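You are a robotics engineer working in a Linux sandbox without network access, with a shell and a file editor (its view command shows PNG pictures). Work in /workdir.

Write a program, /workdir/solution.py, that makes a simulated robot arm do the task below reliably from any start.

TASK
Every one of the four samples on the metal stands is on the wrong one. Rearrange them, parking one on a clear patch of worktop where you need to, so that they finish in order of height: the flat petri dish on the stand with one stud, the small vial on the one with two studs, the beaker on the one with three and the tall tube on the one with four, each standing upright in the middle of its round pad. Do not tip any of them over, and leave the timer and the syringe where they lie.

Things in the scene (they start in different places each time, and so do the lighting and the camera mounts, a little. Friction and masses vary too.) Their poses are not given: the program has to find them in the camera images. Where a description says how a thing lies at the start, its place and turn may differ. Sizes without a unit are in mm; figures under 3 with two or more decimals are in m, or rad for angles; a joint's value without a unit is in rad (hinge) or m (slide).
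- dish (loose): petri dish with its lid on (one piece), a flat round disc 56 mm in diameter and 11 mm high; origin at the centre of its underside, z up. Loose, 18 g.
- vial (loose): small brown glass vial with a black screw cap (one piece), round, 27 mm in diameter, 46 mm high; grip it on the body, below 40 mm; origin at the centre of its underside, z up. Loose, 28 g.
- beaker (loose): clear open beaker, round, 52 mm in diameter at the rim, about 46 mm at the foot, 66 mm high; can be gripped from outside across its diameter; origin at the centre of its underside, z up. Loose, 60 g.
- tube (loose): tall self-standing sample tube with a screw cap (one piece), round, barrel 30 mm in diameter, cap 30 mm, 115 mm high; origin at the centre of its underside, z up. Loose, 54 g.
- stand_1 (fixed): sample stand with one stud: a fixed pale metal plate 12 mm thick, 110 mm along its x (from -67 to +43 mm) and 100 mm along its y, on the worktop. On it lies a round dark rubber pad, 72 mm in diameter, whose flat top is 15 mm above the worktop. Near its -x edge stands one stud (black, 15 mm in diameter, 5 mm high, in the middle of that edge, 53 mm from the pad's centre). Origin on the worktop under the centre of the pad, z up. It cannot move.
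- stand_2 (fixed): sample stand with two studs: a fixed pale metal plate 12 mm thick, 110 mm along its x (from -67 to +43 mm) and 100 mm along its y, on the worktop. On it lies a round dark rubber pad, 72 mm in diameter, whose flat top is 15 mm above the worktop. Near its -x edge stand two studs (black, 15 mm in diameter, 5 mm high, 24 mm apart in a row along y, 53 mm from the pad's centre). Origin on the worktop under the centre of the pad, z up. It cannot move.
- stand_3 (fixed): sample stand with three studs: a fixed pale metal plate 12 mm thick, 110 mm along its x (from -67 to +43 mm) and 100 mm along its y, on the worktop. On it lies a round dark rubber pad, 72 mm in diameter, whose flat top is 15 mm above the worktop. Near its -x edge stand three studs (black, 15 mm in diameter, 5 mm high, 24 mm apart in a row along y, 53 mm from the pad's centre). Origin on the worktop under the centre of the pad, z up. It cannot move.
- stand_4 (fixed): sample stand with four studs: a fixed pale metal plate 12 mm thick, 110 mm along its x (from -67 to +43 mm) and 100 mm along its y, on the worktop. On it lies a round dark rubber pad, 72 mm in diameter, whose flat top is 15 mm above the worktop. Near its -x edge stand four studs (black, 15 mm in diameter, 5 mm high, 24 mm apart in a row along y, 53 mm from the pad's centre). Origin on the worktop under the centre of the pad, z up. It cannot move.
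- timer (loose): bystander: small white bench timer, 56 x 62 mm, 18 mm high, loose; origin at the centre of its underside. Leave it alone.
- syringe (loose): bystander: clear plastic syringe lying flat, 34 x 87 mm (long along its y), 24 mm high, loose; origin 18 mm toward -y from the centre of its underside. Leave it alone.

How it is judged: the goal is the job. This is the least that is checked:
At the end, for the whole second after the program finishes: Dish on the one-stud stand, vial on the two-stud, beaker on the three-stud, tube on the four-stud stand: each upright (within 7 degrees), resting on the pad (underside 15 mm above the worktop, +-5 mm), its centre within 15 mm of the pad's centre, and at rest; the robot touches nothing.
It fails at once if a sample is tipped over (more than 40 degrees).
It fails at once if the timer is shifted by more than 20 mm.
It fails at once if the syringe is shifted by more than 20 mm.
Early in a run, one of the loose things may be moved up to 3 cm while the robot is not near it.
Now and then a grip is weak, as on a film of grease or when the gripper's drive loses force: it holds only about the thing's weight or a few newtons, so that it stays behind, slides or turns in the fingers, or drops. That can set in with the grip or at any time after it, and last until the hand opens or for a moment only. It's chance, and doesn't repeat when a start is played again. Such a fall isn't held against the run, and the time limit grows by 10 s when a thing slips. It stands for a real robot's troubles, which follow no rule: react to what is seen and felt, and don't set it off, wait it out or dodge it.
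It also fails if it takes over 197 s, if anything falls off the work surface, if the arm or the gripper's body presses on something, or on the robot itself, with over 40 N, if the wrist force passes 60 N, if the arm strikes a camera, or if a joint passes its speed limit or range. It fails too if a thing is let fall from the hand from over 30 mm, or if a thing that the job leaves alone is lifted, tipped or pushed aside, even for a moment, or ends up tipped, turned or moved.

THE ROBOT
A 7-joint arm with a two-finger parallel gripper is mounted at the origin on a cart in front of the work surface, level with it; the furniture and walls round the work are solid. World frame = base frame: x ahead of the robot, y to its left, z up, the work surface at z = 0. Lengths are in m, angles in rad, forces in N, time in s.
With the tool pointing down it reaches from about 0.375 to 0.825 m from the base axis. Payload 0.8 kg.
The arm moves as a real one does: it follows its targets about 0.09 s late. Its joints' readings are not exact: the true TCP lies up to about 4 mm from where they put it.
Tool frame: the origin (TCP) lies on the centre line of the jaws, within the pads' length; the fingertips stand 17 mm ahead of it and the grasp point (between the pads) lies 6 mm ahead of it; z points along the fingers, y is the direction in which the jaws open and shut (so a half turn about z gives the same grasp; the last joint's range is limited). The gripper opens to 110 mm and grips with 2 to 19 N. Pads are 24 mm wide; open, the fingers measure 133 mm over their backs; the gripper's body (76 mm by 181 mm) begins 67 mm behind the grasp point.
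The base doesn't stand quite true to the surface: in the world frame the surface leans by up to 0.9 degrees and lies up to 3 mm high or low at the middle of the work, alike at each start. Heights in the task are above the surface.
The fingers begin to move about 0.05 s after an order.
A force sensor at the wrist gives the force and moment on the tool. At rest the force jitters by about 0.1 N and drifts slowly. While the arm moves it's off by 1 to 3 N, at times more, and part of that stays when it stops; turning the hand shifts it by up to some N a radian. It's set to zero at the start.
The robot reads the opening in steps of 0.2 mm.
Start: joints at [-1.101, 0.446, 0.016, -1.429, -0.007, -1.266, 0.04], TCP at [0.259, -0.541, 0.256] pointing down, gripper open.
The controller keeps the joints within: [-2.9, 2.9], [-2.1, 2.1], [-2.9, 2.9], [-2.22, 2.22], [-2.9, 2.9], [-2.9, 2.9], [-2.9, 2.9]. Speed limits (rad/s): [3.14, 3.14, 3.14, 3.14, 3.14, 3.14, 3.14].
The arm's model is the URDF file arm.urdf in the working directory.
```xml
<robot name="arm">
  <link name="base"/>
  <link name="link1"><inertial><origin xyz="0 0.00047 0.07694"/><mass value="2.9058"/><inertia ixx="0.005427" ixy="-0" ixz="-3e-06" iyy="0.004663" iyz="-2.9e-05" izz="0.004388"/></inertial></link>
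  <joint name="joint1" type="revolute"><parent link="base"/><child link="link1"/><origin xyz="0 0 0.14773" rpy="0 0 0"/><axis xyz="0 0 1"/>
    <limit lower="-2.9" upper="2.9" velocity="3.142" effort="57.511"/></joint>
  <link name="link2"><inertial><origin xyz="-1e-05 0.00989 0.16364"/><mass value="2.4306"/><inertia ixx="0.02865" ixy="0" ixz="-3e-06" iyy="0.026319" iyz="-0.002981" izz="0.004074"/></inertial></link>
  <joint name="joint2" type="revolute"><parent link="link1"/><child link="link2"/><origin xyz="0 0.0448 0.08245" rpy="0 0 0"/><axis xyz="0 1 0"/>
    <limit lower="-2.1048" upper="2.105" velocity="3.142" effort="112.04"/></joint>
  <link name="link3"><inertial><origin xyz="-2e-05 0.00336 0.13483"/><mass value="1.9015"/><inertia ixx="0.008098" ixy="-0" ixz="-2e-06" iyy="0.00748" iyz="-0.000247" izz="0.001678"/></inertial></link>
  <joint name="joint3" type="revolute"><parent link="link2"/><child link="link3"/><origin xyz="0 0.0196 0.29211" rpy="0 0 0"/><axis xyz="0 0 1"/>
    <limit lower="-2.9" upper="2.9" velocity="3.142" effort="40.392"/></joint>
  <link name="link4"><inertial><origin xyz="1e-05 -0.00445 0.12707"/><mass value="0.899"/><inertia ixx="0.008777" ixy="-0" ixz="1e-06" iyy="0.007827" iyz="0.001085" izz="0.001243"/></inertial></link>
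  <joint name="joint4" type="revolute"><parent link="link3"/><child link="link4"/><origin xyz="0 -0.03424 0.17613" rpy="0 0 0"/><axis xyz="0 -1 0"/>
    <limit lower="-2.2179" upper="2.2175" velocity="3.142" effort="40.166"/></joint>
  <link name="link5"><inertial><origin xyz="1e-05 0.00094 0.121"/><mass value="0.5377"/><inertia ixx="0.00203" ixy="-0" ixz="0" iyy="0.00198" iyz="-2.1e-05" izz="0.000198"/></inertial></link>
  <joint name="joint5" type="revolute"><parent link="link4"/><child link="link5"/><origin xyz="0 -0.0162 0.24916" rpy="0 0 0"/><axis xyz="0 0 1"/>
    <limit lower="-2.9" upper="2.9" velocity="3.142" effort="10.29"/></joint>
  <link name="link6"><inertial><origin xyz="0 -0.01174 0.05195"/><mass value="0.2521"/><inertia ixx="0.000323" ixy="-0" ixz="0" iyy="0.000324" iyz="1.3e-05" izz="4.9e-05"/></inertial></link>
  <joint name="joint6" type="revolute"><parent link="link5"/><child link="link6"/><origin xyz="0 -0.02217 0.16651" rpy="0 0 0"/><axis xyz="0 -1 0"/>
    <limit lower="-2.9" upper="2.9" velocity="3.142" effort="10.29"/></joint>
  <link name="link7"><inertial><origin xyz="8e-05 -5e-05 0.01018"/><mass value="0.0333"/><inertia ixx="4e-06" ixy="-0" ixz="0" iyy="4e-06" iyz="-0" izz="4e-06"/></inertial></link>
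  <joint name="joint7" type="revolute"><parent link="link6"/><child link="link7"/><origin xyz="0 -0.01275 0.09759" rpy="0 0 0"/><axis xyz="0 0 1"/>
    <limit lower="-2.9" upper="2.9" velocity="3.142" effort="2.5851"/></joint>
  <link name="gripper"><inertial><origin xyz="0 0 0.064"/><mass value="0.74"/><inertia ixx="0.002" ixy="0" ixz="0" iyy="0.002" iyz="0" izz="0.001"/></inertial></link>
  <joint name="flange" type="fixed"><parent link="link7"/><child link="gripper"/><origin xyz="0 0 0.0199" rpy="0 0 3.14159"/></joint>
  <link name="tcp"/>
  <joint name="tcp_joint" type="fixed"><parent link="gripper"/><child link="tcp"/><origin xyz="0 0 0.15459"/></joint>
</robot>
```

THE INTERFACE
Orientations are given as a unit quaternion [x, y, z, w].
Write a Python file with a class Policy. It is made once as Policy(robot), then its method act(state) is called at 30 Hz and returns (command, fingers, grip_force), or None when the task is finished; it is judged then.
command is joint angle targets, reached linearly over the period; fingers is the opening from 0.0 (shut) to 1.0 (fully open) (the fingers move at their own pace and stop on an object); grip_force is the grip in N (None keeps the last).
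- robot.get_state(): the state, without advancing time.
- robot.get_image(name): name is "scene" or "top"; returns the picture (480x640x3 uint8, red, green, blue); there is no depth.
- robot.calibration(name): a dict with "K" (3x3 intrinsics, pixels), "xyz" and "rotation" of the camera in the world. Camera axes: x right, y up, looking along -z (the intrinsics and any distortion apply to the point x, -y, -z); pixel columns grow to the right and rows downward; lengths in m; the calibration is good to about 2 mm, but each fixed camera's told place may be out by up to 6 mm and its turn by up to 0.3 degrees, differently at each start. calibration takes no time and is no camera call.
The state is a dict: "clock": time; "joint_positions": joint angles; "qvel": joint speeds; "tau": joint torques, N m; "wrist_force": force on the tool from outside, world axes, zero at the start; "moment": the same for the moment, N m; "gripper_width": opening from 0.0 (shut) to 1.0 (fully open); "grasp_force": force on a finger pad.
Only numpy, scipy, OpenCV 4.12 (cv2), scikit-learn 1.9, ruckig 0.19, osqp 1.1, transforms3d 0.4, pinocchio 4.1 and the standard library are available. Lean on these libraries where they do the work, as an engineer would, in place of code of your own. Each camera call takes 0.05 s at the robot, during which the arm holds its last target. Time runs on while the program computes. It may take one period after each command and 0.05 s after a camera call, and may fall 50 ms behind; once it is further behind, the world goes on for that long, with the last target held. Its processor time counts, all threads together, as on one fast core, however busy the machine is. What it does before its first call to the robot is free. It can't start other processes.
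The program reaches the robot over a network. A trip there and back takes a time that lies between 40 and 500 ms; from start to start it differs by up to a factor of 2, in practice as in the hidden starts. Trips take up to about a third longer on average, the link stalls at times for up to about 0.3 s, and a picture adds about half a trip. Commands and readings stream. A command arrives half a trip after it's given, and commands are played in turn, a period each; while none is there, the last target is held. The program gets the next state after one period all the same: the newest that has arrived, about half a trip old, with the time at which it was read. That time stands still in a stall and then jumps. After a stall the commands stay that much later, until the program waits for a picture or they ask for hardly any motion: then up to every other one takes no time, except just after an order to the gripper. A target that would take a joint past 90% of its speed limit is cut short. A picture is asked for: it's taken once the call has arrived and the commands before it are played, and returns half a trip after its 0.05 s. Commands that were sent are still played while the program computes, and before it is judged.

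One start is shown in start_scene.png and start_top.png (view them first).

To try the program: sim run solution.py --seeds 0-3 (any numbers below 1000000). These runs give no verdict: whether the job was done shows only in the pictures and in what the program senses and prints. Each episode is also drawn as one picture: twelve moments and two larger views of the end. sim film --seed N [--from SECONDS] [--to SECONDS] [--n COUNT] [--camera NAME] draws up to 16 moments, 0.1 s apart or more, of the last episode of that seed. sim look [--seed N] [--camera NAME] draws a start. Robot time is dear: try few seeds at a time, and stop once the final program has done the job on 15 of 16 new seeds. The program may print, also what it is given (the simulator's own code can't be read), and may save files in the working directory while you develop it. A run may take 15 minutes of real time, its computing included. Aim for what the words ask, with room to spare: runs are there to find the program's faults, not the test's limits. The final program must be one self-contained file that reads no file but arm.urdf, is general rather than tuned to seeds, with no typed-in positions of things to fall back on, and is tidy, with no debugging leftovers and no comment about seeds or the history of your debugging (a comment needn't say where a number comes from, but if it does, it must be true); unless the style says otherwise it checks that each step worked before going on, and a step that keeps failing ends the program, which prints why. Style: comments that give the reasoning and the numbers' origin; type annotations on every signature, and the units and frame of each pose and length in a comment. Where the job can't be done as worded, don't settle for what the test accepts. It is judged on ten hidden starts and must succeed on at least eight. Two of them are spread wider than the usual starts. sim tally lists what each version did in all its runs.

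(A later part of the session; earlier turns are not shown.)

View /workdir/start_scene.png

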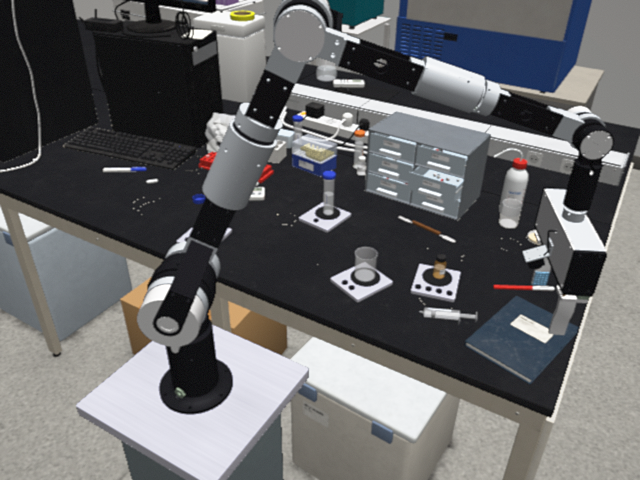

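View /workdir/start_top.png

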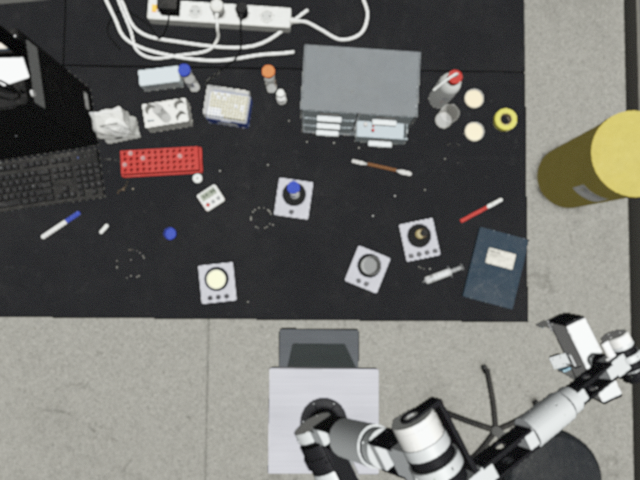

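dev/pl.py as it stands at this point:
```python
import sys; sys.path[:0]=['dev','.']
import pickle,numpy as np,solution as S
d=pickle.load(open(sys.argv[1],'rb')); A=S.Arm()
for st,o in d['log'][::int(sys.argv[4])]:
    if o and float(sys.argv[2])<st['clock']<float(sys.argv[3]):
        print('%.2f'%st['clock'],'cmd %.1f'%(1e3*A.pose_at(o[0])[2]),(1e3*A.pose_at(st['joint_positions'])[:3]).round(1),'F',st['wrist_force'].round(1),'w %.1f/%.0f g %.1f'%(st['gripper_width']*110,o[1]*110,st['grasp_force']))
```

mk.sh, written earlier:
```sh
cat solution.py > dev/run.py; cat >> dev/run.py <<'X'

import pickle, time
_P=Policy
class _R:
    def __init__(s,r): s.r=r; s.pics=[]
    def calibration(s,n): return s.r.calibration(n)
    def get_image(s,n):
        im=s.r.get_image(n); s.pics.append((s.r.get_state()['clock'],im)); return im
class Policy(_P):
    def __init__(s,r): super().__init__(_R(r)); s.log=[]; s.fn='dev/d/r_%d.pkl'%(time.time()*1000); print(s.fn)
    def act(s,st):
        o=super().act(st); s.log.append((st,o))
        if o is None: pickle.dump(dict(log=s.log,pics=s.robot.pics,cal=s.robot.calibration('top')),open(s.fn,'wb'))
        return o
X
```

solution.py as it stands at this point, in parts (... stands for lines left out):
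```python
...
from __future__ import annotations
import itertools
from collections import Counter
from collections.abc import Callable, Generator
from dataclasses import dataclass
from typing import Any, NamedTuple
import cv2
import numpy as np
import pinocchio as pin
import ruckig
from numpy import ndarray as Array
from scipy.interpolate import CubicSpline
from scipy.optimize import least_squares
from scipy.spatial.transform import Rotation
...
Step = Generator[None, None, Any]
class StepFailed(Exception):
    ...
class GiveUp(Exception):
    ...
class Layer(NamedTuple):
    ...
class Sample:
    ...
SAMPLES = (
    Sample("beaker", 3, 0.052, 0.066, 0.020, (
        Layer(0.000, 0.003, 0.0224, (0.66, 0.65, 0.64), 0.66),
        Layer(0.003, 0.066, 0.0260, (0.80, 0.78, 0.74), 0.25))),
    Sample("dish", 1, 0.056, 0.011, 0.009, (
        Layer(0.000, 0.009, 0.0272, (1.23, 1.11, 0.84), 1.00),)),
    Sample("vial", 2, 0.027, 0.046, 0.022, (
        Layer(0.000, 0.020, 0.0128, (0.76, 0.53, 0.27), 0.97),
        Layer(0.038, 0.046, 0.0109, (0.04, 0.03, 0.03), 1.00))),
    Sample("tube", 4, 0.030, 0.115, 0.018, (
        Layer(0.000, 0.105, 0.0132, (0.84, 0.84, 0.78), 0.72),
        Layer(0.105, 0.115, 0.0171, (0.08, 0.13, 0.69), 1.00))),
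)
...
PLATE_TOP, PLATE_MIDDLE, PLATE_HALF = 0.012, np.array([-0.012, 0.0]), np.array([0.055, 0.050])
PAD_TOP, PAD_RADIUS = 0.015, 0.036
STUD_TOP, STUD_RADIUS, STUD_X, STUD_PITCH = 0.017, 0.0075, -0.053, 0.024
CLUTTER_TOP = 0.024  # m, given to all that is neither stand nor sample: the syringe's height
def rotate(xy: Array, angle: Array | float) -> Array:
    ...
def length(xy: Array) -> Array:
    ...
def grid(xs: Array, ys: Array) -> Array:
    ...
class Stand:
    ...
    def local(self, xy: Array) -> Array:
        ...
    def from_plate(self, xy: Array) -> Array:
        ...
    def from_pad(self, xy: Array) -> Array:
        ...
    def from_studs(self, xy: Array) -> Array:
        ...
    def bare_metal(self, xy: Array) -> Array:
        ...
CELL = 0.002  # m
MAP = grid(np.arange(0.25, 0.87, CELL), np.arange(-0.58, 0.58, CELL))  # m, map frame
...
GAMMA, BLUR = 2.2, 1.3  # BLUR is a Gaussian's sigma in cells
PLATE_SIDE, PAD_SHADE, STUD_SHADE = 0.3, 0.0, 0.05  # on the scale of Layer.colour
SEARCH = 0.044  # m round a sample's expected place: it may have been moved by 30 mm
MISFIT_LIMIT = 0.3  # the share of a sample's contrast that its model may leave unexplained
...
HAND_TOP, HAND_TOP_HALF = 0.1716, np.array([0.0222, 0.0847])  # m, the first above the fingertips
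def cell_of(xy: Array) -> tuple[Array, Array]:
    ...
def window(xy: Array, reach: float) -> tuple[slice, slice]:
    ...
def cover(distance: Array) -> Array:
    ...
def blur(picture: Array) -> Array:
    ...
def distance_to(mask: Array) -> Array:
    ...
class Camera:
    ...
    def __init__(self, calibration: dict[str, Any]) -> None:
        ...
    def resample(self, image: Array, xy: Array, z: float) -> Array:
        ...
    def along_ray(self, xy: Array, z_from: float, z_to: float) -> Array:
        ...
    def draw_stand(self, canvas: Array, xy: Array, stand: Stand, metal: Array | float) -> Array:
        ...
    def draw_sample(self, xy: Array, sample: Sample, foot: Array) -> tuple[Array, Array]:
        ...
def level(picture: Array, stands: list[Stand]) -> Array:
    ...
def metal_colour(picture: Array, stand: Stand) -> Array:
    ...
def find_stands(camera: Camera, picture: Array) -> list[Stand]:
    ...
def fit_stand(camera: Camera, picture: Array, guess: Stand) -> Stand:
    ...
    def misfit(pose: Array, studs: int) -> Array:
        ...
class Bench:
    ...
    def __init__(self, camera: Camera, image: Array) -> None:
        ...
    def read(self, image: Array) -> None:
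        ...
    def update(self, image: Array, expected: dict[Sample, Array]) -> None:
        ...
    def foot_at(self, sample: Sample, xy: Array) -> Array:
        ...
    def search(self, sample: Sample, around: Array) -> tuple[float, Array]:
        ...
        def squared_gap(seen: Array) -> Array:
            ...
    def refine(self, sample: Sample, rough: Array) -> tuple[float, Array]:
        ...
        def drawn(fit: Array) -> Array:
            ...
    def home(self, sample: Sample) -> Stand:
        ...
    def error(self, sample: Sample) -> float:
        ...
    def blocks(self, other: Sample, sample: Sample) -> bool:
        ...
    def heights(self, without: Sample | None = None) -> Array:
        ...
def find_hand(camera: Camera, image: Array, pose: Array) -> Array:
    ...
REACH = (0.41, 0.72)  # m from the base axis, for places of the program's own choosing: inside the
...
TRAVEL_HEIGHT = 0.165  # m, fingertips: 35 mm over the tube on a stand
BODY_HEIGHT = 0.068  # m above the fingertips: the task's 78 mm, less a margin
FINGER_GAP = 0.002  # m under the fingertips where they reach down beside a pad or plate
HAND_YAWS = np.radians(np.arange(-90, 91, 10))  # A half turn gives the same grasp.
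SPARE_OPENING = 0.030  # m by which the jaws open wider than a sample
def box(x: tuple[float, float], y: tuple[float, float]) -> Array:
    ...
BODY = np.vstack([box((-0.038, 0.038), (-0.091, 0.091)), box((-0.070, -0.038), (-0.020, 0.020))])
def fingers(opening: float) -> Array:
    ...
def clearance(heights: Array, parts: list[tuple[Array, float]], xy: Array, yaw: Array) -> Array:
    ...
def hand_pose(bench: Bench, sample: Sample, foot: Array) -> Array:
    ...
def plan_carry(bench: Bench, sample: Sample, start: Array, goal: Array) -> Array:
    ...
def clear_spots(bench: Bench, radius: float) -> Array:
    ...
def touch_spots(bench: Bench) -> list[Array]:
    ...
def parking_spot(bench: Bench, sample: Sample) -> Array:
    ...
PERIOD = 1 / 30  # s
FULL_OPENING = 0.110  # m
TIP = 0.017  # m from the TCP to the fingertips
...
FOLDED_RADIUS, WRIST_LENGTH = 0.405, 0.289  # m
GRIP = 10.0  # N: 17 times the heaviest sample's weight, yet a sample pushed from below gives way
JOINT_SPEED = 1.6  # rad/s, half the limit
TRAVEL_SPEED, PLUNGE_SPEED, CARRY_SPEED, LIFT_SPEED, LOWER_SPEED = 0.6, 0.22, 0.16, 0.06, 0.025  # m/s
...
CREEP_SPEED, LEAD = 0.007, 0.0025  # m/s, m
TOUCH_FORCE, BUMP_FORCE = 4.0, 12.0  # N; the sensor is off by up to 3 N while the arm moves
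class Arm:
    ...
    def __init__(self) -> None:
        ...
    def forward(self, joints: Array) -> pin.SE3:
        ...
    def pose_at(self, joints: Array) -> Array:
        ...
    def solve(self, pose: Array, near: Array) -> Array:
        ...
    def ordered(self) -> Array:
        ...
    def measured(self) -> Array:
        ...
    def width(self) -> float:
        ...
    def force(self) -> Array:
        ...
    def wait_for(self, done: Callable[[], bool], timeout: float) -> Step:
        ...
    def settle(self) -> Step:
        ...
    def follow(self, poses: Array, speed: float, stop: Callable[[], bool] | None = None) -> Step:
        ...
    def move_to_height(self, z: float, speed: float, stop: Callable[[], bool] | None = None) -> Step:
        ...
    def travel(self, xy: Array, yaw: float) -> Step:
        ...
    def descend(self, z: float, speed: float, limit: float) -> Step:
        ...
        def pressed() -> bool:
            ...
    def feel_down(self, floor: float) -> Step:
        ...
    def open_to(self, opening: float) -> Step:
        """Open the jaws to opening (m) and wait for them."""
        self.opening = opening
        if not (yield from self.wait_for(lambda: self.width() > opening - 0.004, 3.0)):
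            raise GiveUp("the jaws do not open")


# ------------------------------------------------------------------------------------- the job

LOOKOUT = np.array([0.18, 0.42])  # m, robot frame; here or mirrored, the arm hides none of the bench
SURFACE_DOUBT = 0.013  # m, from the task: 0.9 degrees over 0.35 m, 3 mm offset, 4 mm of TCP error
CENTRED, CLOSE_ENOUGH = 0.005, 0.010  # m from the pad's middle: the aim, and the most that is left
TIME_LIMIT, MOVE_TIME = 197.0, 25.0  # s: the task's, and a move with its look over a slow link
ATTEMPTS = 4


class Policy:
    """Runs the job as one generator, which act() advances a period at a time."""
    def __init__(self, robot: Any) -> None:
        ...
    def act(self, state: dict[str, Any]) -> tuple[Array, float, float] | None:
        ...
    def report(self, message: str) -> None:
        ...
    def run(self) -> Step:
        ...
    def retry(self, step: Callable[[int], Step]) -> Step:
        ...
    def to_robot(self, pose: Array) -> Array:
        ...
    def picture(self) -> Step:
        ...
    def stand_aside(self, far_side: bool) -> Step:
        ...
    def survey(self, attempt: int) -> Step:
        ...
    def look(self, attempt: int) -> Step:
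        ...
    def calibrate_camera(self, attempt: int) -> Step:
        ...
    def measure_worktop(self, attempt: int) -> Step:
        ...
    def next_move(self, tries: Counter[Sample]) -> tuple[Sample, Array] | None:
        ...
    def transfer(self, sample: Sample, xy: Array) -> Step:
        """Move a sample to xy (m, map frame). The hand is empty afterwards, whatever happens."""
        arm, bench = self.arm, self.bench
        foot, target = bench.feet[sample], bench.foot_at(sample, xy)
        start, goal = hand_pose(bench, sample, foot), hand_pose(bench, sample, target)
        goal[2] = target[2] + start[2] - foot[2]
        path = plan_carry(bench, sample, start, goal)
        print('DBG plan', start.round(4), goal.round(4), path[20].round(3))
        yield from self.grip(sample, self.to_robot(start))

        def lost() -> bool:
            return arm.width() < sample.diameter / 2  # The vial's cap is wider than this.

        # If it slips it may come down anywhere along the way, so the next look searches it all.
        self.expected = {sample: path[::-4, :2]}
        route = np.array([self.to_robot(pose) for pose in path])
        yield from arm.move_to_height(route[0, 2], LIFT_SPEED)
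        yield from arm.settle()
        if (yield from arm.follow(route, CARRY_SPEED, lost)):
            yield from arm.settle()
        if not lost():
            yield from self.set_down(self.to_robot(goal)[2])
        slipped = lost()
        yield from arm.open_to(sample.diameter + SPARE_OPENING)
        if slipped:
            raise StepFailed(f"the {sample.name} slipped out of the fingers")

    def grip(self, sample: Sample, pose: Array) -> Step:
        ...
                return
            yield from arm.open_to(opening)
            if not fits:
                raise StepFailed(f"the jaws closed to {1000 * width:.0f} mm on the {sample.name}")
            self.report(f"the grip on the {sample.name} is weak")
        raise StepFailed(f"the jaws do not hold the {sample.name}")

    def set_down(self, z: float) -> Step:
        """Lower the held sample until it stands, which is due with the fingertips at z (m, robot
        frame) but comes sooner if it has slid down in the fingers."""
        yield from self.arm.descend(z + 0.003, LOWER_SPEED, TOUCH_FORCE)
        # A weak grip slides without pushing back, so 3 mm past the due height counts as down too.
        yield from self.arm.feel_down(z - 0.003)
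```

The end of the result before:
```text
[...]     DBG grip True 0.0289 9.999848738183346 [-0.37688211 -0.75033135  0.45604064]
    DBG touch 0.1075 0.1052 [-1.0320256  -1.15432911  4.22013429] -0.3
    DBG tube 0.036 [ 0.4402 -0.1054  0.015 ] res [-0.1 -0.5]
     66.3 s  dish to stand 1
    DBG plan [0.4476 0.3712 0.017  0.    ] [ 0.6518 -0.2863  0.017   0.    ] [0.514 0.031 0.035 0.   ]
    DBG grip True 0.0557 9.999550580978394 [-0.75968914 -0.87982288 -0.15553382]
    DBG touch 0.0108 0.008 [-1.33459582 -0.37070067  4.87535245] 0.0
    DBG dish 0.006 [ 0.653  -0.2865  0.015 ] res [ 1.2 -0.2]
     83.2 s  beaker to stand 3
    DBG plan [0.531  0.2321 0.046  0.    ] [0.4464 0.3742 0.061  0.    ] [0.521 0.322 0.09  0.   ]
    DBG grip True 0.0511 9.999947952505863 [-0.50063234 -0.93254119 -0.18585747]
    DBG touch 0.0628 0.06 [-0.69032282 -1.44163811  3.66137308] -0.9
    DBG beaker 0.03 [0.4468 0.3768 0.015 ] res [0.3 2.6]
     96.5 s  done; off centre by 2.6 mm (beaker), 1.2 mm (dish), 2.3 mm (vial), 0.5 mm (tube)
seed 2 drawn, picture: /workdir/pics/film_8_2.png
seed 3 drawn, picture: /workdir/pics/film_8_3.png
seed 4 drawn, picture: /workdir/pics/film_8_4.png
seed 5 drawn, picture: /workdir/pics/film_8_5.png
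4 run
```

```bash
cd /workdir; python dev/pl.py dev/d/r_1799219484692.pkl 68.5 76 4; echo;  python dev/pl.py dev/d/r_1799219484692.pkl 33.5 36.5 3; echo; python dev/pl.py dev/d/r_1799219485938.pkl 58 61 3
```

```text
68.54 cmd 18.5 [395.1 329.4  19. ] F [-0.4 -0.   0. ] w 86.0/86 g 0.0
68.66 cmd 18.5 [394.8 329.   18.8] F [-0.4  0.1 -0.3] w 86.0/86 g 0.0
68.80 cmd 18.5 [395.  328.5  18.8] F [-0.2  0.2 -0.1] w 86.0/0 g 0.0
68.94 cmd 18.5 [395.  328.5  18.8] F [-0.2  0.1 -0.1] w 79.2/0 g 0.0
69.08 cmd 18.5 [394.9 328.4  18.5] F [-0.1  0.1 -0.2] w 61.3/0 g 0.0
69.21 cmd 18.5 [394.9 328.4  18.5] F [-0.3  0.1  0.5] w 55.7/0 g 10.0
69.34 cmd 19.4 [394.9 328.4  18.5] F [-0.3  0.   0.3] w 55.7/0 g 10.0
69.47 cmd 23.2 [394.9 328.4  18.5] F [-0.2  0.1  0.3] w 55.7/0 g 10.0
69.60 cmd 29.0 [394.2 327.8  18.5] F [-0.2  0.3  0.4] w 55.7/0 g 10.0
69.74 cmd 34.1 [392.9 326.5  22.1] F [-0.6  0.5 -0.3] w 55.7/0 g 10.0
69.88 cmd 36.3 [392.2 325.7  28.5] F [-0.7 -0.3 -0.5] w 55.7/0 g 10.0
70.01 cmd 36.5 [393.4 326.8  34. ] F [-0.5  0.6 -0.8] w 55.7/0 g 10.0
70.12 cmd 36.5 [394.3 327.6  35.9] F [-0.1 -0.1 -0.5] w 55.7/0 g 10.0
70.28 cmd 36.5 [394.6 328.   36.2] F [-0.1 -0.1 -0.7] w 55.7/0 g 10.0
70.41 cmd 36.4 [394.7 328.2  36.3] F [-0.1 -0.1 -0.5] w 55.7/0 g 10.0
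70.54 cmd 36.2 [395.  328.3  36.9] F [-1.   0.1 -0.7] w 55.7/0 g 10.0
70.67 cmd 36.0 [397.3 322.2  38.3] F [-0.5  1.  -0.4] w 55.7/0 g 10.0
70.80 cmd 35.7 [396.5 304.7  37.2] F [-0.8  0.3  0.1] w 55.7/0 g 10.0
70.94 cmd 35.5 [396.5 280.7  36.4] F [-0.1  0.1 -0.4] w 55.7/0 g 10.0
71.08 cmd 35.2 [396.9 258.6  35.9] F [-0.2  0.3 -0.9] w 55.7/0 g 10.0
71.20 cmd 35.0 [397.4 238.4  35.6] F [-1.   0.2 -0. ] w 55.7/0 g 10.0
71.34 cmd 34.7 [397.8 215.7  35.2] F [-0.8  0.1 -1. ] w 55.7/0 g 10.0
71.47 cmd 34.6 [398.3 194.5  35. ] F [ 0.2  0.2 -0.2] w 55.7/0 g 10.0
71.61 cmd 34.5 [398.6 175.7  34.7] F [-0.4  0.2 -0.3] w 55.7/0 g 10.0
71.73 cmd 34.5 [398.9 164.9  34.6] F [-0.4 -0.1 -0.2] w 55.7/0 g 10.0
71.79 cmd 34.5 [399.  162.6  34.5] F [-0.7  0.  -0.9] w 55.7/0 g 10.0
72.00 cmd 34.1 [399.1 161.6  34.5] F [-0.6  0.1 -0.6] w 55.7/0 g 10.0
72.14 cmd 32.5 [399.1 161.6  34.5] F [-0.6  0.1 -0.4] w 55.7/0 g 10.0
72.26 cmd 29.7 [399.4 161.7  34.5] F [-0.8  0.2 -0.5] w 55.7/0 g 10.0
72.40 cmd 26.4 [400.  162.   34.3] F [-0.5  0.1  0.1] w 55.7/0 g 10.0
72.54 cmd 23.0 [399.8 162.   31.2] F [-0.4  0.4  0. ] w 55.7/0 g 10.0
72.67 cmd 19.7 [399.3 161.8  27.3] F [-0.1 -0.  -0.7] w 55.7/0 g 10.0
72.81 cmd 16.4 [399.1 161.7  23.2] F [-0.7  0.4 -0.2] w 55.7/0 g 10.0
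72.94 cmd 13.0 [399.1 161.7  19.7] F [-0.8 -0.  -0.4] w 55.7/0 g 10.0
73.08 cmd 9.7 [399.1 161.6  16.3] F [ 0.1 -0.3 -0.6] w 55.7/0 g 10.0
73.21 cmd 6.7 [399.1 161.6  13. ] F [-0.5  0.2 -0.4] w 55.7/0 g 10.0
73.33 cmd 5.0 [399.1 161.6   9.8] F [-0.3 -0.4 -0.5] w 55.7/0 g 10.0
73.47 cmd 4.5 [399.1 161.5   6.7] F [-0.3 -0.3 -0.7] w 55.7/0 g 10.0
73.59 cmd 4.5 [399.1 161.5   5.1] F [-0.2 -0.1 -0.3] w 55.7/0 g 10.0
73.73 cmd 3.8 [399.1 161.5   4.5] F [-0.3  0.1 -0.3] w 55.7/0 g 10.0
73.88 cmd 2.9 [399.3 161.6   4.4] F [-0.3 -0.  -0.2] w 55.7/0 g 10.0
74.01 cmd 1.9 [399.4 161.7   3.7] F [-0.5  0.1 -0.5] w 55.7/0 g 10.0
74.13 cmd 1.0 [399.1 161.5   2.6] F [-0.3  0.3 -0.3] w 55.7/0 g 10.0
74.28 cmd 0.1 [399.  161.5   1.6] F [ 0.1  0.  -0.2] w 55.7/0 g 10.0
74.39 cmd -0.9 [399.2 161.6   1. ] F [-0.4 -0.5  1.6] w 55.7/0 g 10.0
74.53 cmd -1.5 [3.994e+02 1.618e+02 1.000e-01] F [-0.6 -0.5  1.8] w 55.7/0 g 10.0
74.67 cmd -0.4 [399.8 162.4  -0.4] F [-0.9 -0.8  9. ] w 55.7/86 g 14.2
74.81 cmd -0.4 [400.  162.5  -0.4] F [-0.5 -0.9  7.9] w 56.0/86 g 6.9
74.94 cmd -0.4 [ 3.996e+02  1.595e+02 -2.000e-01] F [  0.  -16.6  17.7] w 69.8/86 g 9.2
75.08 cmd -0.4 [399.3 154.6   0. ] F [ -3.1 -20.1  27.9] w 80.0/86 g 14.2
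75.20 cmd -0.4 [399.2 154.4   0. ] F [ -3.2 -19.8  27.6] w 80.3/86 g 14.1
75.33 cmd -0.4 [399.2 154.4   0. ] F [ -3.2 -19.8  27.7] w 80.5/86 g 14.2
75.47 cmd -0.4 [399.2 154.4  -0. ] F [ -3.2 -19.9  27.8] w 80.5/86 g 14.2
75.59 cmd -0.4 [399.2 154.3   0. ] F [ -3.2 -19.8  27.7] w 80.5/86 g 14.2
75.74 cmd -0.4 [399.2 154.4   0. ] F [ -3.1 -19.8  27.6] w 80.5/86 g 14.2
75.88 cmd -0.4 [399.2 154.3   0. ] F [ -3.2 -19.8  27.7] w 80.5/86 g 14.2
75.99 cmd -0.4 [399.2 154.4   0. ] F [ -3.2 -19.8  27.7] w 80.5/86 g 14.2

33.58 cmd 65.6 [ 600.1 -108.5   71.9] F [-0.2 -0.4 -0.8] w 51.1/0 g 10.0
33.69 cmd 63.1 [ 599.7 -108.4   68.8] F [-0.5  0.6 -1.3] w 51.1/0 g 10.0
33.79 cmd 60.6 [ 599.6 -108.4   66.2] F [-0.2  0.1 -1.3] w 51.1/0 g 10.0
33.89 cmd 58.1 [ 599.5 -108.4   63.7] F [-0.6  0.1 -1.1] w 51.1/0 g 10.0
33.99 cmd 55.6 [ 599.5 -108.4   61.2] F [-0.4 -0.  -1.1] w 51.1/0 g 10.0
34.09 cmd 53.1 [ 599.5 -108.4   58.6] F [-0.1 -0.  -1.1] w 51.1/0 g 10.0
34.19 cmd 50.6 [ 599.4 -108.4   56.1] F [-0.  -0.1 -0.8] w 51.1/0 g 10.0
34.29 cmd 48.2 [ 599.4 -108.3   53.6] F [-0.2  0.  -1.2] w 51.1/0 g 10.0
34.39 cmd 46.5 [ 599.4 -108.3   51.1] F [-0.6 -0.  -0.8] w 51.1/0 g 10.0
34.48 cmd 45.5 [ 599.4 -108.4   48.9] F [-0.2  0.3 -1.1] w 51.1/0 g 10.0
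34.59 cmd 45.2 [ 599.3 -108.3   46.8] F [-0.4  0.  -1.4] w 51.1/0 g 10.0
34.69 cmd 45.2 [ 599.3 -108.3   45.6] F [-0.2 -0.2 -1.2] w 51.1/0 g 10.0
34.79 cmd 44.9 [ 599.4 -108.4   45.2] F [-0.2  0.1 -1.1] w 51.1/0 g 10.0
34.88 cmd 44.2 [ 599.4 -108.4   45.2] F [-0.2  0.  -1.1] w 51.1/0 g 10.0
34.99 cmd 43.5 [ 599.5 -108.4   45.2] F [-0.2 -0.  -1.1] w 51.1/0 g 10.0
35.09 cmd 42.8 [ 599.7 -108.4   44.7] F [-0.4  0.  -0.9] w 51.1/0 g 10.0
35.19 cmd 42.1 [ 599.5 -108.4   43.8] F [-0.4 -0.1 -1.1] w 51.1/0 g 10.0
35.28 cmd 41.4 [ 599.3 -108.3   43. ] F [-0.8 -0.  -1.1] w 51.1/0 g 10.0
35.38 cmd 40.7 [ 599.3 -108.3   42.4] F [-0.3 -0.1 -0.7] w 51.1/0 g 10.0
35.49 cmd 40.0 [ 599.6 -108.3   42. ] F [-0.9 -0.3  2.1] w 51.1/0 g 10.0
35.59 cmd 39.3 [ 600.  -108.3   41.6] F [-0.4 -0.   2.3] w 51.1/0 g 10.0
35.68 cmd 39.2 [ 600.1 -108.3   41.1] F [-0.2 -0.1  2.8] w 50.9/0 g 10.0
35.78 cmd 39.2 [ 600.3 -108.3   40.3] F [-0.1 -0.3  2.4] w 50.9/0 g 10.0
35.89 cmd 39.2 [ 600.  -108.3   39.5] F [ 0.3 -0.2  2. ] w 50.9/82 g 10.0
35.99 cmd 39.2 [ 599.8 -108.2   39.4] F [ 0.2 -0.2  2.1] w 50.9/82 g 10.0
36.09 cmd 39.2 [ 599.4 -108.2   39.1] F [-0.1  0.4  0.2] w 53.1/82 g 0.0
36.19 cmd 39.2 [ 598.6 -108.1   38.3] F [-0.6  0.1 -0.3] w 65.1/82 g 0.0
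36.29 cmd 39.2 [ 598.5 -108.1   38.2] F [-0.8 -0.  -0.2] w 78.1/82 g 0.0
36.39 cmd 39.4 [ 598.5 -108.    38.2] F [-0.8 -0.1 -0.2] w 81.6/82 g 0.0
36.49 cmd 42.6 [ 598.5 -108.1   38.2] F [-0.7 -0.  -0.2] w 81.9/82 g 0.0

58.06 cmd 77.1 [ 558.4 -260.6   82.3] F [ 1.3 -0.1 -0.2] w 51.6/0 g 10.0
58.11 cmd 74.6 [ 558.8 -260.8   81.5] F [ 1.  -0.6 -0.5] w 51.6/0 g 10.0
58.26 cmd 72.1 [ 559.9 -261.2   78.7] F [ 1.  -0.4 -0.6] w 51.6/0 g 10.0
58.35 cmd 69.6 [ 560.5 -261.5   77.3] F [ 1.3 -0.7 -0.3] w 51.6/0 g 10.0
58.45 cmd 67.1 [ 559.7 -261.2   74.3] F [ 1.4 -0.6 -0.5] w 51.6/0 g 10.0
58.55 cmd 64.6 [ 558.8 -260.8   71.1] F [ 1.3 -0.1 -0.3] w 51.6/0 g 10.0
58.66 cmd 62.1 [ 558.4 -260.6   68.1] F [ 1.3 -0.  -0.3] w 51.6/0 g 10.0
58.76 cmd 60.2 [ 558.2 -260.5   65.5] F [ 1.4 -0.  -0.4] w 51.6/0 g 10.0
58.86 cmd 58.9 [ 558.  -260.4   62.9] F [ 1.1  0.1 -0.1] w 51.6/0 g 10.0
58.95 cmd 58.4 [ 557.9 -260.4   60.9] F [ 1.1 -0.3 -0.4] w 51.6/0 g 10.0
59.06 cmd 58.4 [ 557.9 -260.4   59.2] F [ 1.  -0.3 -0.5] w 51.6/0 g 10.0
59.15 cmd 58.4 [ 558.  -260.1   58.4] F [ 1.3 -0.1 -0.3] w 51.6/0 g 10.0
59.26 cmd 57.7 [ 558.1 -260.1   58.3] F [ 1.2 -0.  -0.1] w 51.6/0 g 10.0
59.36 cmd 57.0 [ 558.1 -260.1   58.3] F [ 1.2 -0.2 -0.3] w 51.6/0 g 10.0
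59.46 cmd 56.3 [ 558.4 -260.2   57.9] F [ 1.4  0.  -0.2] w 51.6/0 g 10.0
59.56 cmd 55.6 [ 558.1 -260.1   57. ] F [ 1.5 -0.2 -0.6] w 51.6/0 g 10.0
59.66 cmd 54.9 [ 558.  -260.    56.1] F [ 1.5  0.  -0.5] w 51.6/0 g 10.0
59.76 cmd 54.2 [ 558.  -260.    55.5] F [1.4 0.1 0.3] w 51.6/0 g 10.0
59.86 cmd 53.5 [ 558.3 -260.2   55.3] F [ 1.  -0.1  2.1] w 51.6/0 g 10.0
59.95 cmd 52.8 [ 558.5 -260.3   54.9] F [ 1.  -0.1  2.1] w 51.6/0 g 10.0
60.04 cmd 52.4 [ 558.7 -260.4   54.2] F [1.2 0.2 2.3] w 51.6/0 g 10.0
60.15 cmd 52.4 [ 558.5 -260.3   53.1] F [1.9 0.  1.4] w 51.6/0 g 10.0
60.26 cmd 52.4 [ 558.2 -260.2   52.4] F [ 1.5 -0.4  1.6] w 51.6/82 g 10.0
60.36 cmd 52.4 [ 558.1 -260.1   52.2] F [ 1.2 -0.3  0.1] w 53.1/82 g 0.0
60.45 cmd 52.4 [ 557.6 -259.9   51.7] F [ 1.  -0.3  0.3] w 63.5/82 g 0.0
60.56 cmd 52.4 [ 557.5 -259.8   51.7] F [ 1.  -0.3  0.3] w 77.8/82 g 0.0
60.66 cmd 52.4 [ 557.5 -259.8   51.7] F [ 1.2 -0.2  0.2] w 81.4/82 g 0.0
60.75 cmd 54.1 [ 557.5 -259.8   51.7] F [ 1.  -0.4  0.2] w 81.9/82 g 0.0
60.86 cmd 61.2 [ 557.5 -259.9   51.7] F [ 1.  -0.3  0.3] w 81.9/82 g 0.0
60.96 cmd 75.0 [ 556.5 -259.4   51.7] F [ 1.3 -0.5 -0.3] w 82.1/82 g 0.0
```

```bash
cd /workdir; python dev/pl.py dev/d/r_1799219483620.pkl 54.8 57 3; echo;  python dev/pl.py dev/d/r_1799219483620.pkl 59.8 63 3; sim film --seed 2 --from 55 --to 63 --n 16
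```

```text
54.89 cmd 148.0 [459.4 -66.3 163.4] F [0.1 0.6 0.2] w 60.1/60 g 0.0
55.01 cmd 133.4 [462.4 -66.7 161. ] F [-0.3  0.2  0.4] w 60.1/60 g 0.0
55.10 cmd 119.8 [465.4 -67.1 153.6] F [0.  0.2 0.4] w 60.1/60 g 0.0
55.20 cmd 111.3 [464.6 -67.  138.9] F [-0.4  0.3 -0.1] w 60.1/60 g 0.0
55.29 cmd 108.8 [464.  -67.  125.4] F [-0.7  0.7 -0.2] w 60.1/60 g 0.0
55.40 cmd 108.7 [463.  -66.9 113.7] F [ 0.2  0.3 -0.4] w 60.1/60 g 0.0
55.50 cmd 108.7 [462.2 -66.9 109.3] F [-0.   0.3 -0.4] w 60.1/60 g 0.0
55.60 cmd 108.7 [462.1 -66.9 108.9] F [ 0.2  0.3 -0.1] w 60.1/60 g 0.0
55.68 cmd 108.7 [462.  -66.9 108.8] F [ 0.1  0.3 -0. ] w 60.1/0 g 0.0
55.80 cmd 108.7 [461.7 -66.9 108.6] F [0.2 0.3 0.1] w 60.1/0 g 0.0
55.86 cmd 108.7 [461.6 -66.8 108.6] F [0.2 0.3 0.5] w 58.3/0 g 0.0
55.86 cmd 108.7 [461.6 -66.8 108.6] F [0.2 0.3 0.5] w 58.3/0 g 0.0
56.10 cmd 108.7 [461.4 -66.8 108.5] F [-0.1  0.2  0.5] w 28.8/0 g 10.0
56.20 cmd 108.8 [461.4 -66.6 108.5] F [0.  0.2 0.8] w 28.8/0 g 10.0
56.30 cmd 109.6 [461.4 -66.6 108.5] F [-0.1  0.2  0.7] w 28.8/0 g 10.0
56.40 cmd 112.2 [461.4 -66.6 108.5] F [0.  0.1 0.7] w 28.8/0 g 10.0
56.49 cmd 116.5 [461.4 -66.7 108.5] F [0.1 0.2 0.7] w 28.8/0 g 10.0
56.60 cmd 122.0 [461.3 -66.6 108.5] F [0.2 0.3 0.2] w 28.8/0 g 10.0
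56.70 cmd 127.6 [459.7 -66.5 109.7] F [ 0.1  0.4 -0.6] w 28.8/0 g 10.0
56.80 cmd 132.0 [457.6 -66.3 112.9] F [-0.3  0.1 -1.2] w 28.8/0 g 10.0
56.90 cmd 134.7 [457.9 -66.3 118.8] F [ 0.3  0.7 -1.7] w 28.8/0 g 10.0

59.90 cmd 140.0 [455.  266.5 139.7] F [ 0.2  0.4 -0.1] w 28.8/0 g 10.0
60.01 cmd 140.0 [454.5 278.3 139.8] F [-0.4  1.1 -1.2] w 28.8/0 g 10.0
60.08 cmd 140.0 [454.3 283.  139.8] F [-0.6  1.  -0.9] w 28.8/0 g 10.0
60.20 cmd 140.0 [454.3 285.4 139.9] F [-0.5  0.4 -0.7] w 28.8/0 g 10.0
60.30 cmd 139.8 [454.2 285.4 139.9] F [-0.5  0.2 -0.7] w 28.8/0 g 10.0
60.40 cmd 139.0 [454.2 285.4 139.9] F [-0.3  0.2 -0.6] w 28.8/0 g 10.0
60.49 cmd 137.4 [454.2 285.4 139.9] F [-0.4  0.2 -0.7] w 28.8/0 g 10.0
60.60 cmd 135.2 [454.3 285.4 139.7] F [-0.2  0.1 -0.6] w 28.8/0 g 10.0
60.70 cmd 132.7 [455.1 286.  138.8] F [-0.4  0.4 -0.7] w 28.8/0 g 10.0
60.79 cmd 130.2 [456.  286.6 137.5] F [ 0.   0.1 -0.8] w 28.8/0 g 10.0
60.90 cmd 127.7 [456.7 287.  135.2] F [-0.   0.4 -0.3] w 28.8/0 g 10.0
61.00 cmd 125.2 [455.8 286.4 131.9] F [-0.5  0.7 -0.9] w 28.8/0 g 10.0
61.10 cmd 122.7 [455.1 285.9 128.8] F [-0.3  0.1 -0.6] w 28.8/0 g 10.0
61.18 cmd 120.2 [454.9 285.3 126.5] F [ 0.2  0.1 -0.6] w 28.8/0 g 10.0
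61.30 cmd 118.1 [454.8 285.  123.4] F [ 0.5  0.6 -0.6] w 28.8/0 g 10.0
61.40 cmd 116.7 [454.6 285.  120.9] F [-0.4  0.3 -0.7] w 28.8/0 g 10.0
61.50 cmd 116.1 [454.5 284.9 118.6] F [-0.1  0.1 -0.8] w 28.8/0 g 10.0
61.59 cmd 116.0 [454.5 284.8 117. ] F [-0.3  0.2 -0.7] w 28.8/0 g 10.0
61.70 cmd 116.0 [454.5 284.8 116.1] F [-0.2  0.3 -0.7] w 28.8/0 g 10.0
61.79 cmd 115.5 [454.5 284.8 116. ] F [-0.3  0.4 -0.6] w 28.8/0 g 10.0
61.90 cmd 114.8 [454.5 284.9 116. ] F [-0.3  0.4 -0.5] w 28.8/0 g 10.0
62.00 cmd 114.1 [454.7 285.  115.9] F [-0.2  0.4 -0.6] w 28.8/0 g 10.0
62.10 cmd 113.4 [454.6 284.9 115.1] F [-0.2  0.7 -0.5] w 28.8/0 g 10.0
62.20 cmd 112.7 [454.4 284.8 114.2] F [ 0.1  0.7 -0.4] w 28.8/0 g 10.0
62.29 cmd 112.0 [454.4 284.8 113.6] F [ 0.   0.7 -0.6] w 28.8/0 g 10.0
62.40 cmd 111.3 [454.5 284.8 112.8] F [ 0.2  0.5 -0.6] w 28.8/0 g 10.0
62.50 cmd 110.6 [454.8 285.  112.8] F [-0.2  0.1  3.1] w 28.8/0 g 10.0
62.59 cmd 112.8 [455.2 285.1 112.8] F [-0.7 -0.3  7.3] w 28.8/60 g 10.0
62.68 cmd 112.8 [455.6 285.1 112.8] F [-1.  -0.3  8.9] w 28.8/60 g 10.0
62.79 cmd 112.8 [455.1 284.8 112.4] F [ 0.   0.2 -0.2] w 33.6/60 g 0.0
62.89 cmd 112.8 [454.8 284.6 112.4] F [ 0.1  0.4 -0.2] w 46.5/60 g 0.0
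picture: /workdir/pics/part_0_2.png
```

```bash
cd /workdir; python - <<'E'
s=open('solution.py').read()
def rep(a,b):
    global s
    assert s.count(a)==1,a
    s=s.replace(a,b)
rep('''        """Open the jaws to opening (m) and wait for them."""
        self.opening = opening
        if not (yield from self.wait_for(lambda: self.width() > opening - 0.004, 3.0)):
            raise GiveUp("the jaws do not open")
''','''        """Open the jaws to opening (m) and wait for them."""
        self.opening = opening
        for _ in range(2):
            if (yield from self.wait_for(lambda: self.width() > opening - 0.004, 2.0)):
                return
            # A fingertip that rests on something is held by friction: lift it free.
            yield from self.move_to_height(self.ordered()[2] + 0.006, LIFT_SPEED)
        raise GiveUp("the jaws do not open")
''')
rep("yield from self.set_down(self.to_robot(goal)[2])","yield from self.set_down(self.to_robot(goal)[2], goal[2] - target[2])")
a=s.index("    def set_down(")
s=s[:a]+'''    def set_down(self, z: float, gap: float) -> Step:
        """Lower the held sample until it stands.

        That is due with the fingertips at z (m, robot frame), gap (m) above the surface that it
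        stands on, but comes sooner if it has slid down in the fingers."""
        yield from self.arm.descend(z + 0.003, LOWER_SPEED, TOUCH_FORCE)
        # In a weak grip it slides up without pushing back, so going 3 mm past z counts as down
        # too; less for the dish, as the fingertips must stay off the surface to open freely.
        yield from self.arm.feel_down(z - min(0.003, gap - 0.001))
'''
rep("CENTRED, CLOSE_ENOUGH = 0.005, 0.010","CENTRED, CLOSE_ENOUGH = 0.007, 0.011")
open('solution.py','w').write(s)
E
sh dev/mk.sh; sim run dev/run.py --seeds 6-11 > dev/o3.txt; grep -v -e 'DBG plan' -e 'DBG touch' -e 'DBG \[' -e '^ *\[' -e 'DBG grip True' dev/o3.txt
```

```text
seed 6: ran (127.92 s, 8.68 s of it while the program computed)
  peaks (forces smoothed over 0.04 s; joint_speed as a share of its limit): {'wrist_N': 12.25, 'joint_speed': 0.49}
  printed:
    dev/d/r_1799219724399.pkl
    DBG beaker 0.029 [0.6483 0.1832 0.015 ] res [ 0.8 -1.4]
    DBG dish 0.003 [0.4375 0.3382 0.015 ] res [-2.5 -0. ]
    DBG vial 0.015 [ 0.5264 -0.2373  0.015 ] res [ 3.6 -2. ]
    DBG tube 0.007 [ 0.4992 -0.0916  0.015 ] res [-3.4  0.9]
    DBG hand 0.997461
      4.8 s  the camera is off by [-0.5  1. ] mm
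     23.5 s  the worktop leans by 0.69 degrees
     26.0 s  beaker to the worktop
     31.8 s  the beaker slipped out of the fingers; looking again
    DBG beaker 0.037 [0.6472 0.177  0.015 ] res [ 27.2 157. ]
     34.3 s  beaker to the worktop
    DBG beaker 0.02 [0.6219 0.0217 0.    ] res [1.9 1.7]
     48.4 s  vial to stand 2
    DBG vial 0.014 [0.6455 0.1889 0.015 ] res [-2.   4.3]
     63.8 s  beaker to stand 3
    DBG beaker 0.028 [ 0.526  -0.2354  0.015 ] res [ 3.2 -0. ]
     77.0 s  dish to the worktop
    DBG dish 0.001 [0.4616 0.1906 0.    ] res [1.6 0.6]
     89.8 s  tube to stand 4
    DBG tube 0.029 [0.4343 0.3411 0.015 ] res [-5.6  2.9]
    103.7 s  dish to stand 1
    110.6 s  the dish slipped out of the fingers; looking again
    DBG dish 0.001 [0.4702 0.1383 0.    ] res [-32.4 230.8]
    113.1 s  dish to stand 1
    DBG dish 0.001 [ 0.5048 -0.0927  0.015 ] res [ 2.3 -0.2]
    126.0 s  done; off centre by 3.3 mm (beaker), 2.3 mm (dish), 4.8 mm (vial), 6.3 mm (tube)
seed 7: ran (95.02 s, 5.64 s of it while the program computed)
  peaks (forces smoothed over 0.04 s; joint_speed as a share of its limit): {'wrist_N': 18.59, 'joint_speed': 0.43}
  printed:
    dev/d/r_1799219724421.pkl
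    DBG beaker 0.042 [0.6538 0.0745 0.015 ] res [ 0.3 -2. ]
    DBG dish 0.003 [0.4629 0.3513 0.015 ] res [1.6 4. ]
    DBG vial 0.037 [ 0.5836 -0.3063  0.015 ] res [ 2.6 -7. ]
    DBG tube 0.034 [ 0.505  -0.1487  0.015 ] res [0.4 0.6]
    DBG hand 0.9976261
      4.8 s  the camera is off by [-1.5  1. ] mm
     23.2 s  the worktop leans by 0.69 degrees
     25.5 s  beaker to the worktop
    DBG beaker 0.018 [0.5095 0.1919 0.    ] res [-0.5  1.9]
     38.7 s  vial to stand 2
    DBG vial 0.01 [0.6515 0.0795 0.015 ] res [-2.1  3. ]
     53.7 s  tube to stand 4
    DBG tube 0.051 [ 0.5826 -0.2993  0.015 ] res [1.5 0.1]
     65.7 s  dish to stand 1
    DBG dish 0.002 [ 0.5097 -0.1494  0.015 ] res [ 5.2 -0.2]
     80.6 s  beaker to stand 3
    DBG beaker 0.027 [0.4606 0.3496 0.015 ] res [-0.8  2.3]
     93.0 s  done; off centre by 2.4 mm (beaker), 5.2 mm (dish), 3.6 mm (vial), 1.5 mm (tube)
seed 8: ran (107.37 s, 6.89 s of it while the program computed)
  peaks (forces smoothed over 0.04 s; joint_speed as a share of its limit): {'wrist_N': 17.1, 'joint_speed': 0.51}
  printed:
    dev/d/r_1799219724390.pkl
    DBG beaker 0.06 [ 0.4221 -0.128   0.015 ] res [-0.6 -1.2]
    DBG dish 0.009 [ 0.5588 -0.3325  0.015 ] res [1.3 0.2]
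    DBG vial 0.015 [0.4028 0.3682 0.015 ] res [-1.4  0.5]
    DBG tube 0.023 [0.6962 0.054  0.015 ] res [ 2.9 -3.3]
    DBG hand 0.9974792
      4.9 s  the camera is off by [ 0.5 -1.5] mm
     22.6 s  the worktop leans by 0.69 degrees
     25.2 s  beaker to the worktop
    DBG beaker 0.02 [ 0.5711 -0.1799  0.    ] res [1.1 0.1]
     38.5 s  dish to stand 1
    DBG dish 0.002 [ 0.4218 -0.1277  0.015 ] res [-0.9 -0.8]
     51.1 s  beaker to stand 3
    DBG beaker 0.041 [ 0.5584 -0.3337  0.015 ] res [ 1.  -1.1]
     63.7 s  vial to the worktop
    DBG vial 0.022 [0.5226 0.2239 0.    ] res [2.6 3.9]
     78.4 s  tube to stand 4
    DBG tube 0.021 [0.3995 0.3699 0.015 ] res [-4.8  2.3]
     91.6 s  vial to stand 2
    DBG vial 0.015 [0.6971 0.0589 0.015 ] res [3.8 1.7]
    105.4 s  done; off centre by 1.4 mm (beaker), 1.2 mm (dish), 4.1 mm (vial), 5.3 mm (tube)
seed 9: ran (95.18 s, 6.45 s of it while the program computed)
  peaks (forces smoothed over 0.04 s; joint_speed as a share of its limit): {'wrist_N': 16.18, 'joint_speed': 0.46}
  printed:
    dev/d/r_1799219724453.pkl
    DBG beaker 0.029 [0.5344 0.2442 0.015 ] res [1.5 0.6]
    DBG dish 0.002 [ 0.4162 -0.1458  0.015 ] res [3.1 3.8]
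    DBG vial 0.021 [ 0.5239 -0.3267  0.015 ] res [ 0.  -0.8]
    DBG tube 0.022 [0.6844 0.1671 0.015 ] res [0.2 0.5]
    DBG hand 0.99796695
      4.9 s  the camera is off by [6. 4.] mm
     22.4 s  the worktop leans by 0.69 degrees
     24.7 s  beaker to the worktop
    DBG beaker 0.015 [0.531 0.001 0.   ] res [1. 1.]
     38.4 s  dish to stand 1
    DBG dish 0.003 [0.5324 0.2457 0.015 ] res [-0.5  2.1]
     51.5 s  tube to stand 4
    DBG tube 0.015 [ 0.4133 -0.1539  0.015 ] res [ 0.1 -4.2]
     64.9 s  vial to stand 2
    DBG vial 0.016 [0.6842 0.1699 0.015 ] res [-0.   3.3]
     79.9 s  beaker to stand 3
    DBG beaker 0.03 [ 0.5258 -0.3271  0.015 ] res [ 1.9 -1.1]
     93.3 s  done; off centre by 2.2 mm (beaker), 2.2 mm (dish), 3.3 mm (vial), 4.2 mm (tube)
seed 10: ran (91.88 s, 4.33 s of it while the program computed)
  peaks (forces smoothed over 0.04 s; joint_speed as a share of its limit): {'wrist_N': 11.52, 'joint_speed': 0.45}
  printed:
    dev/d/r_1799219851022.pkl
    DBG beaker 0.044 [0.6767 0.1202 0.015 ] res [-1.3  1.2]
    DBG dish 0.004 [ 0.6046 -0.2419  0.015 ] res [-2.8  2.2]
    DBG vial 0.014 [0.4256 0.3197 0.015 ] res [-3.   4.9]
    DBG tube 0.01 [ 0.4568 -0.0507  0.015 ] res [-1.9 -5.1]
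    DBG hand 0.9981579
      4.2 s  the camera is off by [1.  3.5] mm
     22.1 s  the worktop leans by 0.69 degrees
     24.6 s  beaker to the worktop
    DBG beaker 0.014 [0.5203 0.1827 0.    ] res [0.3 2.7]
     37.4 s  dish to stand 1
    DBG dish 0.005 [0.6768 0.1218 0.015 ] res [-1.2  2.9]
     51.8 s  tube to stand 4
    DBG tube 0.054 [ 0.6086 -0.2451  0.015 ] res [ 1.2 -1. ]
     63.9 s  vial to stand 2
    DBG vial 0.038 [ 0.4606 -0.0445  0.015 ] res [2. 1.]
     77.9 s  beaker to stand 3
    DBG beaker 0.035 [0.4286 0.3182 0.015 ] res [-0.   3.4]
     90.1 s  done; off centre by 3.4 mm (beaker), 3.1 mm (dish), 2.2 mm (vial), 1.6 mm (tube)
seed 11: ran (102.05 s, 4.86 s of it while the program computed)
  peaks (forces smoothed over 0.04 s; joint_speed as a share of its limit): {'wrist_N': 16.21, 'joint_speed': 0.43}
  printed:
    dev/d/r_1799219851982.pkl
    DBG beaker 0.047 [0.4324 0.2862 0.015 ] res [-1.6 -2.1]
    DBG dish 0.004 [0.6019 0.1515 0.015 ] res [2.6 0.2]
    DBG vial 0.021 [ 0.572 -0.3    0.015] res [ 1.7 -3.1]
    DBG tube 0.029 [ 0.4505 -0.1259  0.015 ] res [-0.3  1.2]
    DBG hand 0.9983386
      4.2 s  the camera is off by [-5.5  1.5] mm
     23.1 s  the worktop leans by 0.69 degrees
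     25.7 s  beaker to the worktop
    DBG beaker 0.011 [0.4322 0.1298 0.    ] res [ 2.2 -0.2]
     38.3 s  vial to stand 2
     44.6 s  the vial slipped out of the fingers; looking again
    DBG vial 0.028 [ 0.5693 -0.3018  0.015 ] res [ 135.3 -590. ]
     46.9 s  vial to stand 2
    DBG vial 0.008 [0.4301 0.2923 0.015 ] res [-4.  4.]
     61.7 s  tube to stand 4
    DBG tube 0.034 [ 0.571 -0.298  0.015] res [ 0.8 -1.1]
     74.1 s  dish to stand 1
    DBG dish 0.002 [ 0.4527 -0.1282  0.015 ] res [ 1.9 -1.1]
     87.2 s  beaker to stand 3
    DBG beaker 0.048 [0.6003 0.1527 0.015 ] res [1.  1.4]
    100.1 s  done; off centre by 1.7 mm (beaker), 2.2 mm (dish), 5.7 mm (vial), 1.4 mm (tube)
seed 6 drawn, picture: /workdir/pics/film_14_6.png
seed 7 drawn, picture: /workdir/pics/film_14_7.png
seed 8 drawn, picture: /workdir/pics/film_14_8.png
seed 9 drawn, picture: /workdir/pics/film_14_9.png
seed 10 drawn, picture: /workdir/pics/film_14_10.png
seed 11 drawn, picture: /workdir/pics/film_14_11.png
6 run
```

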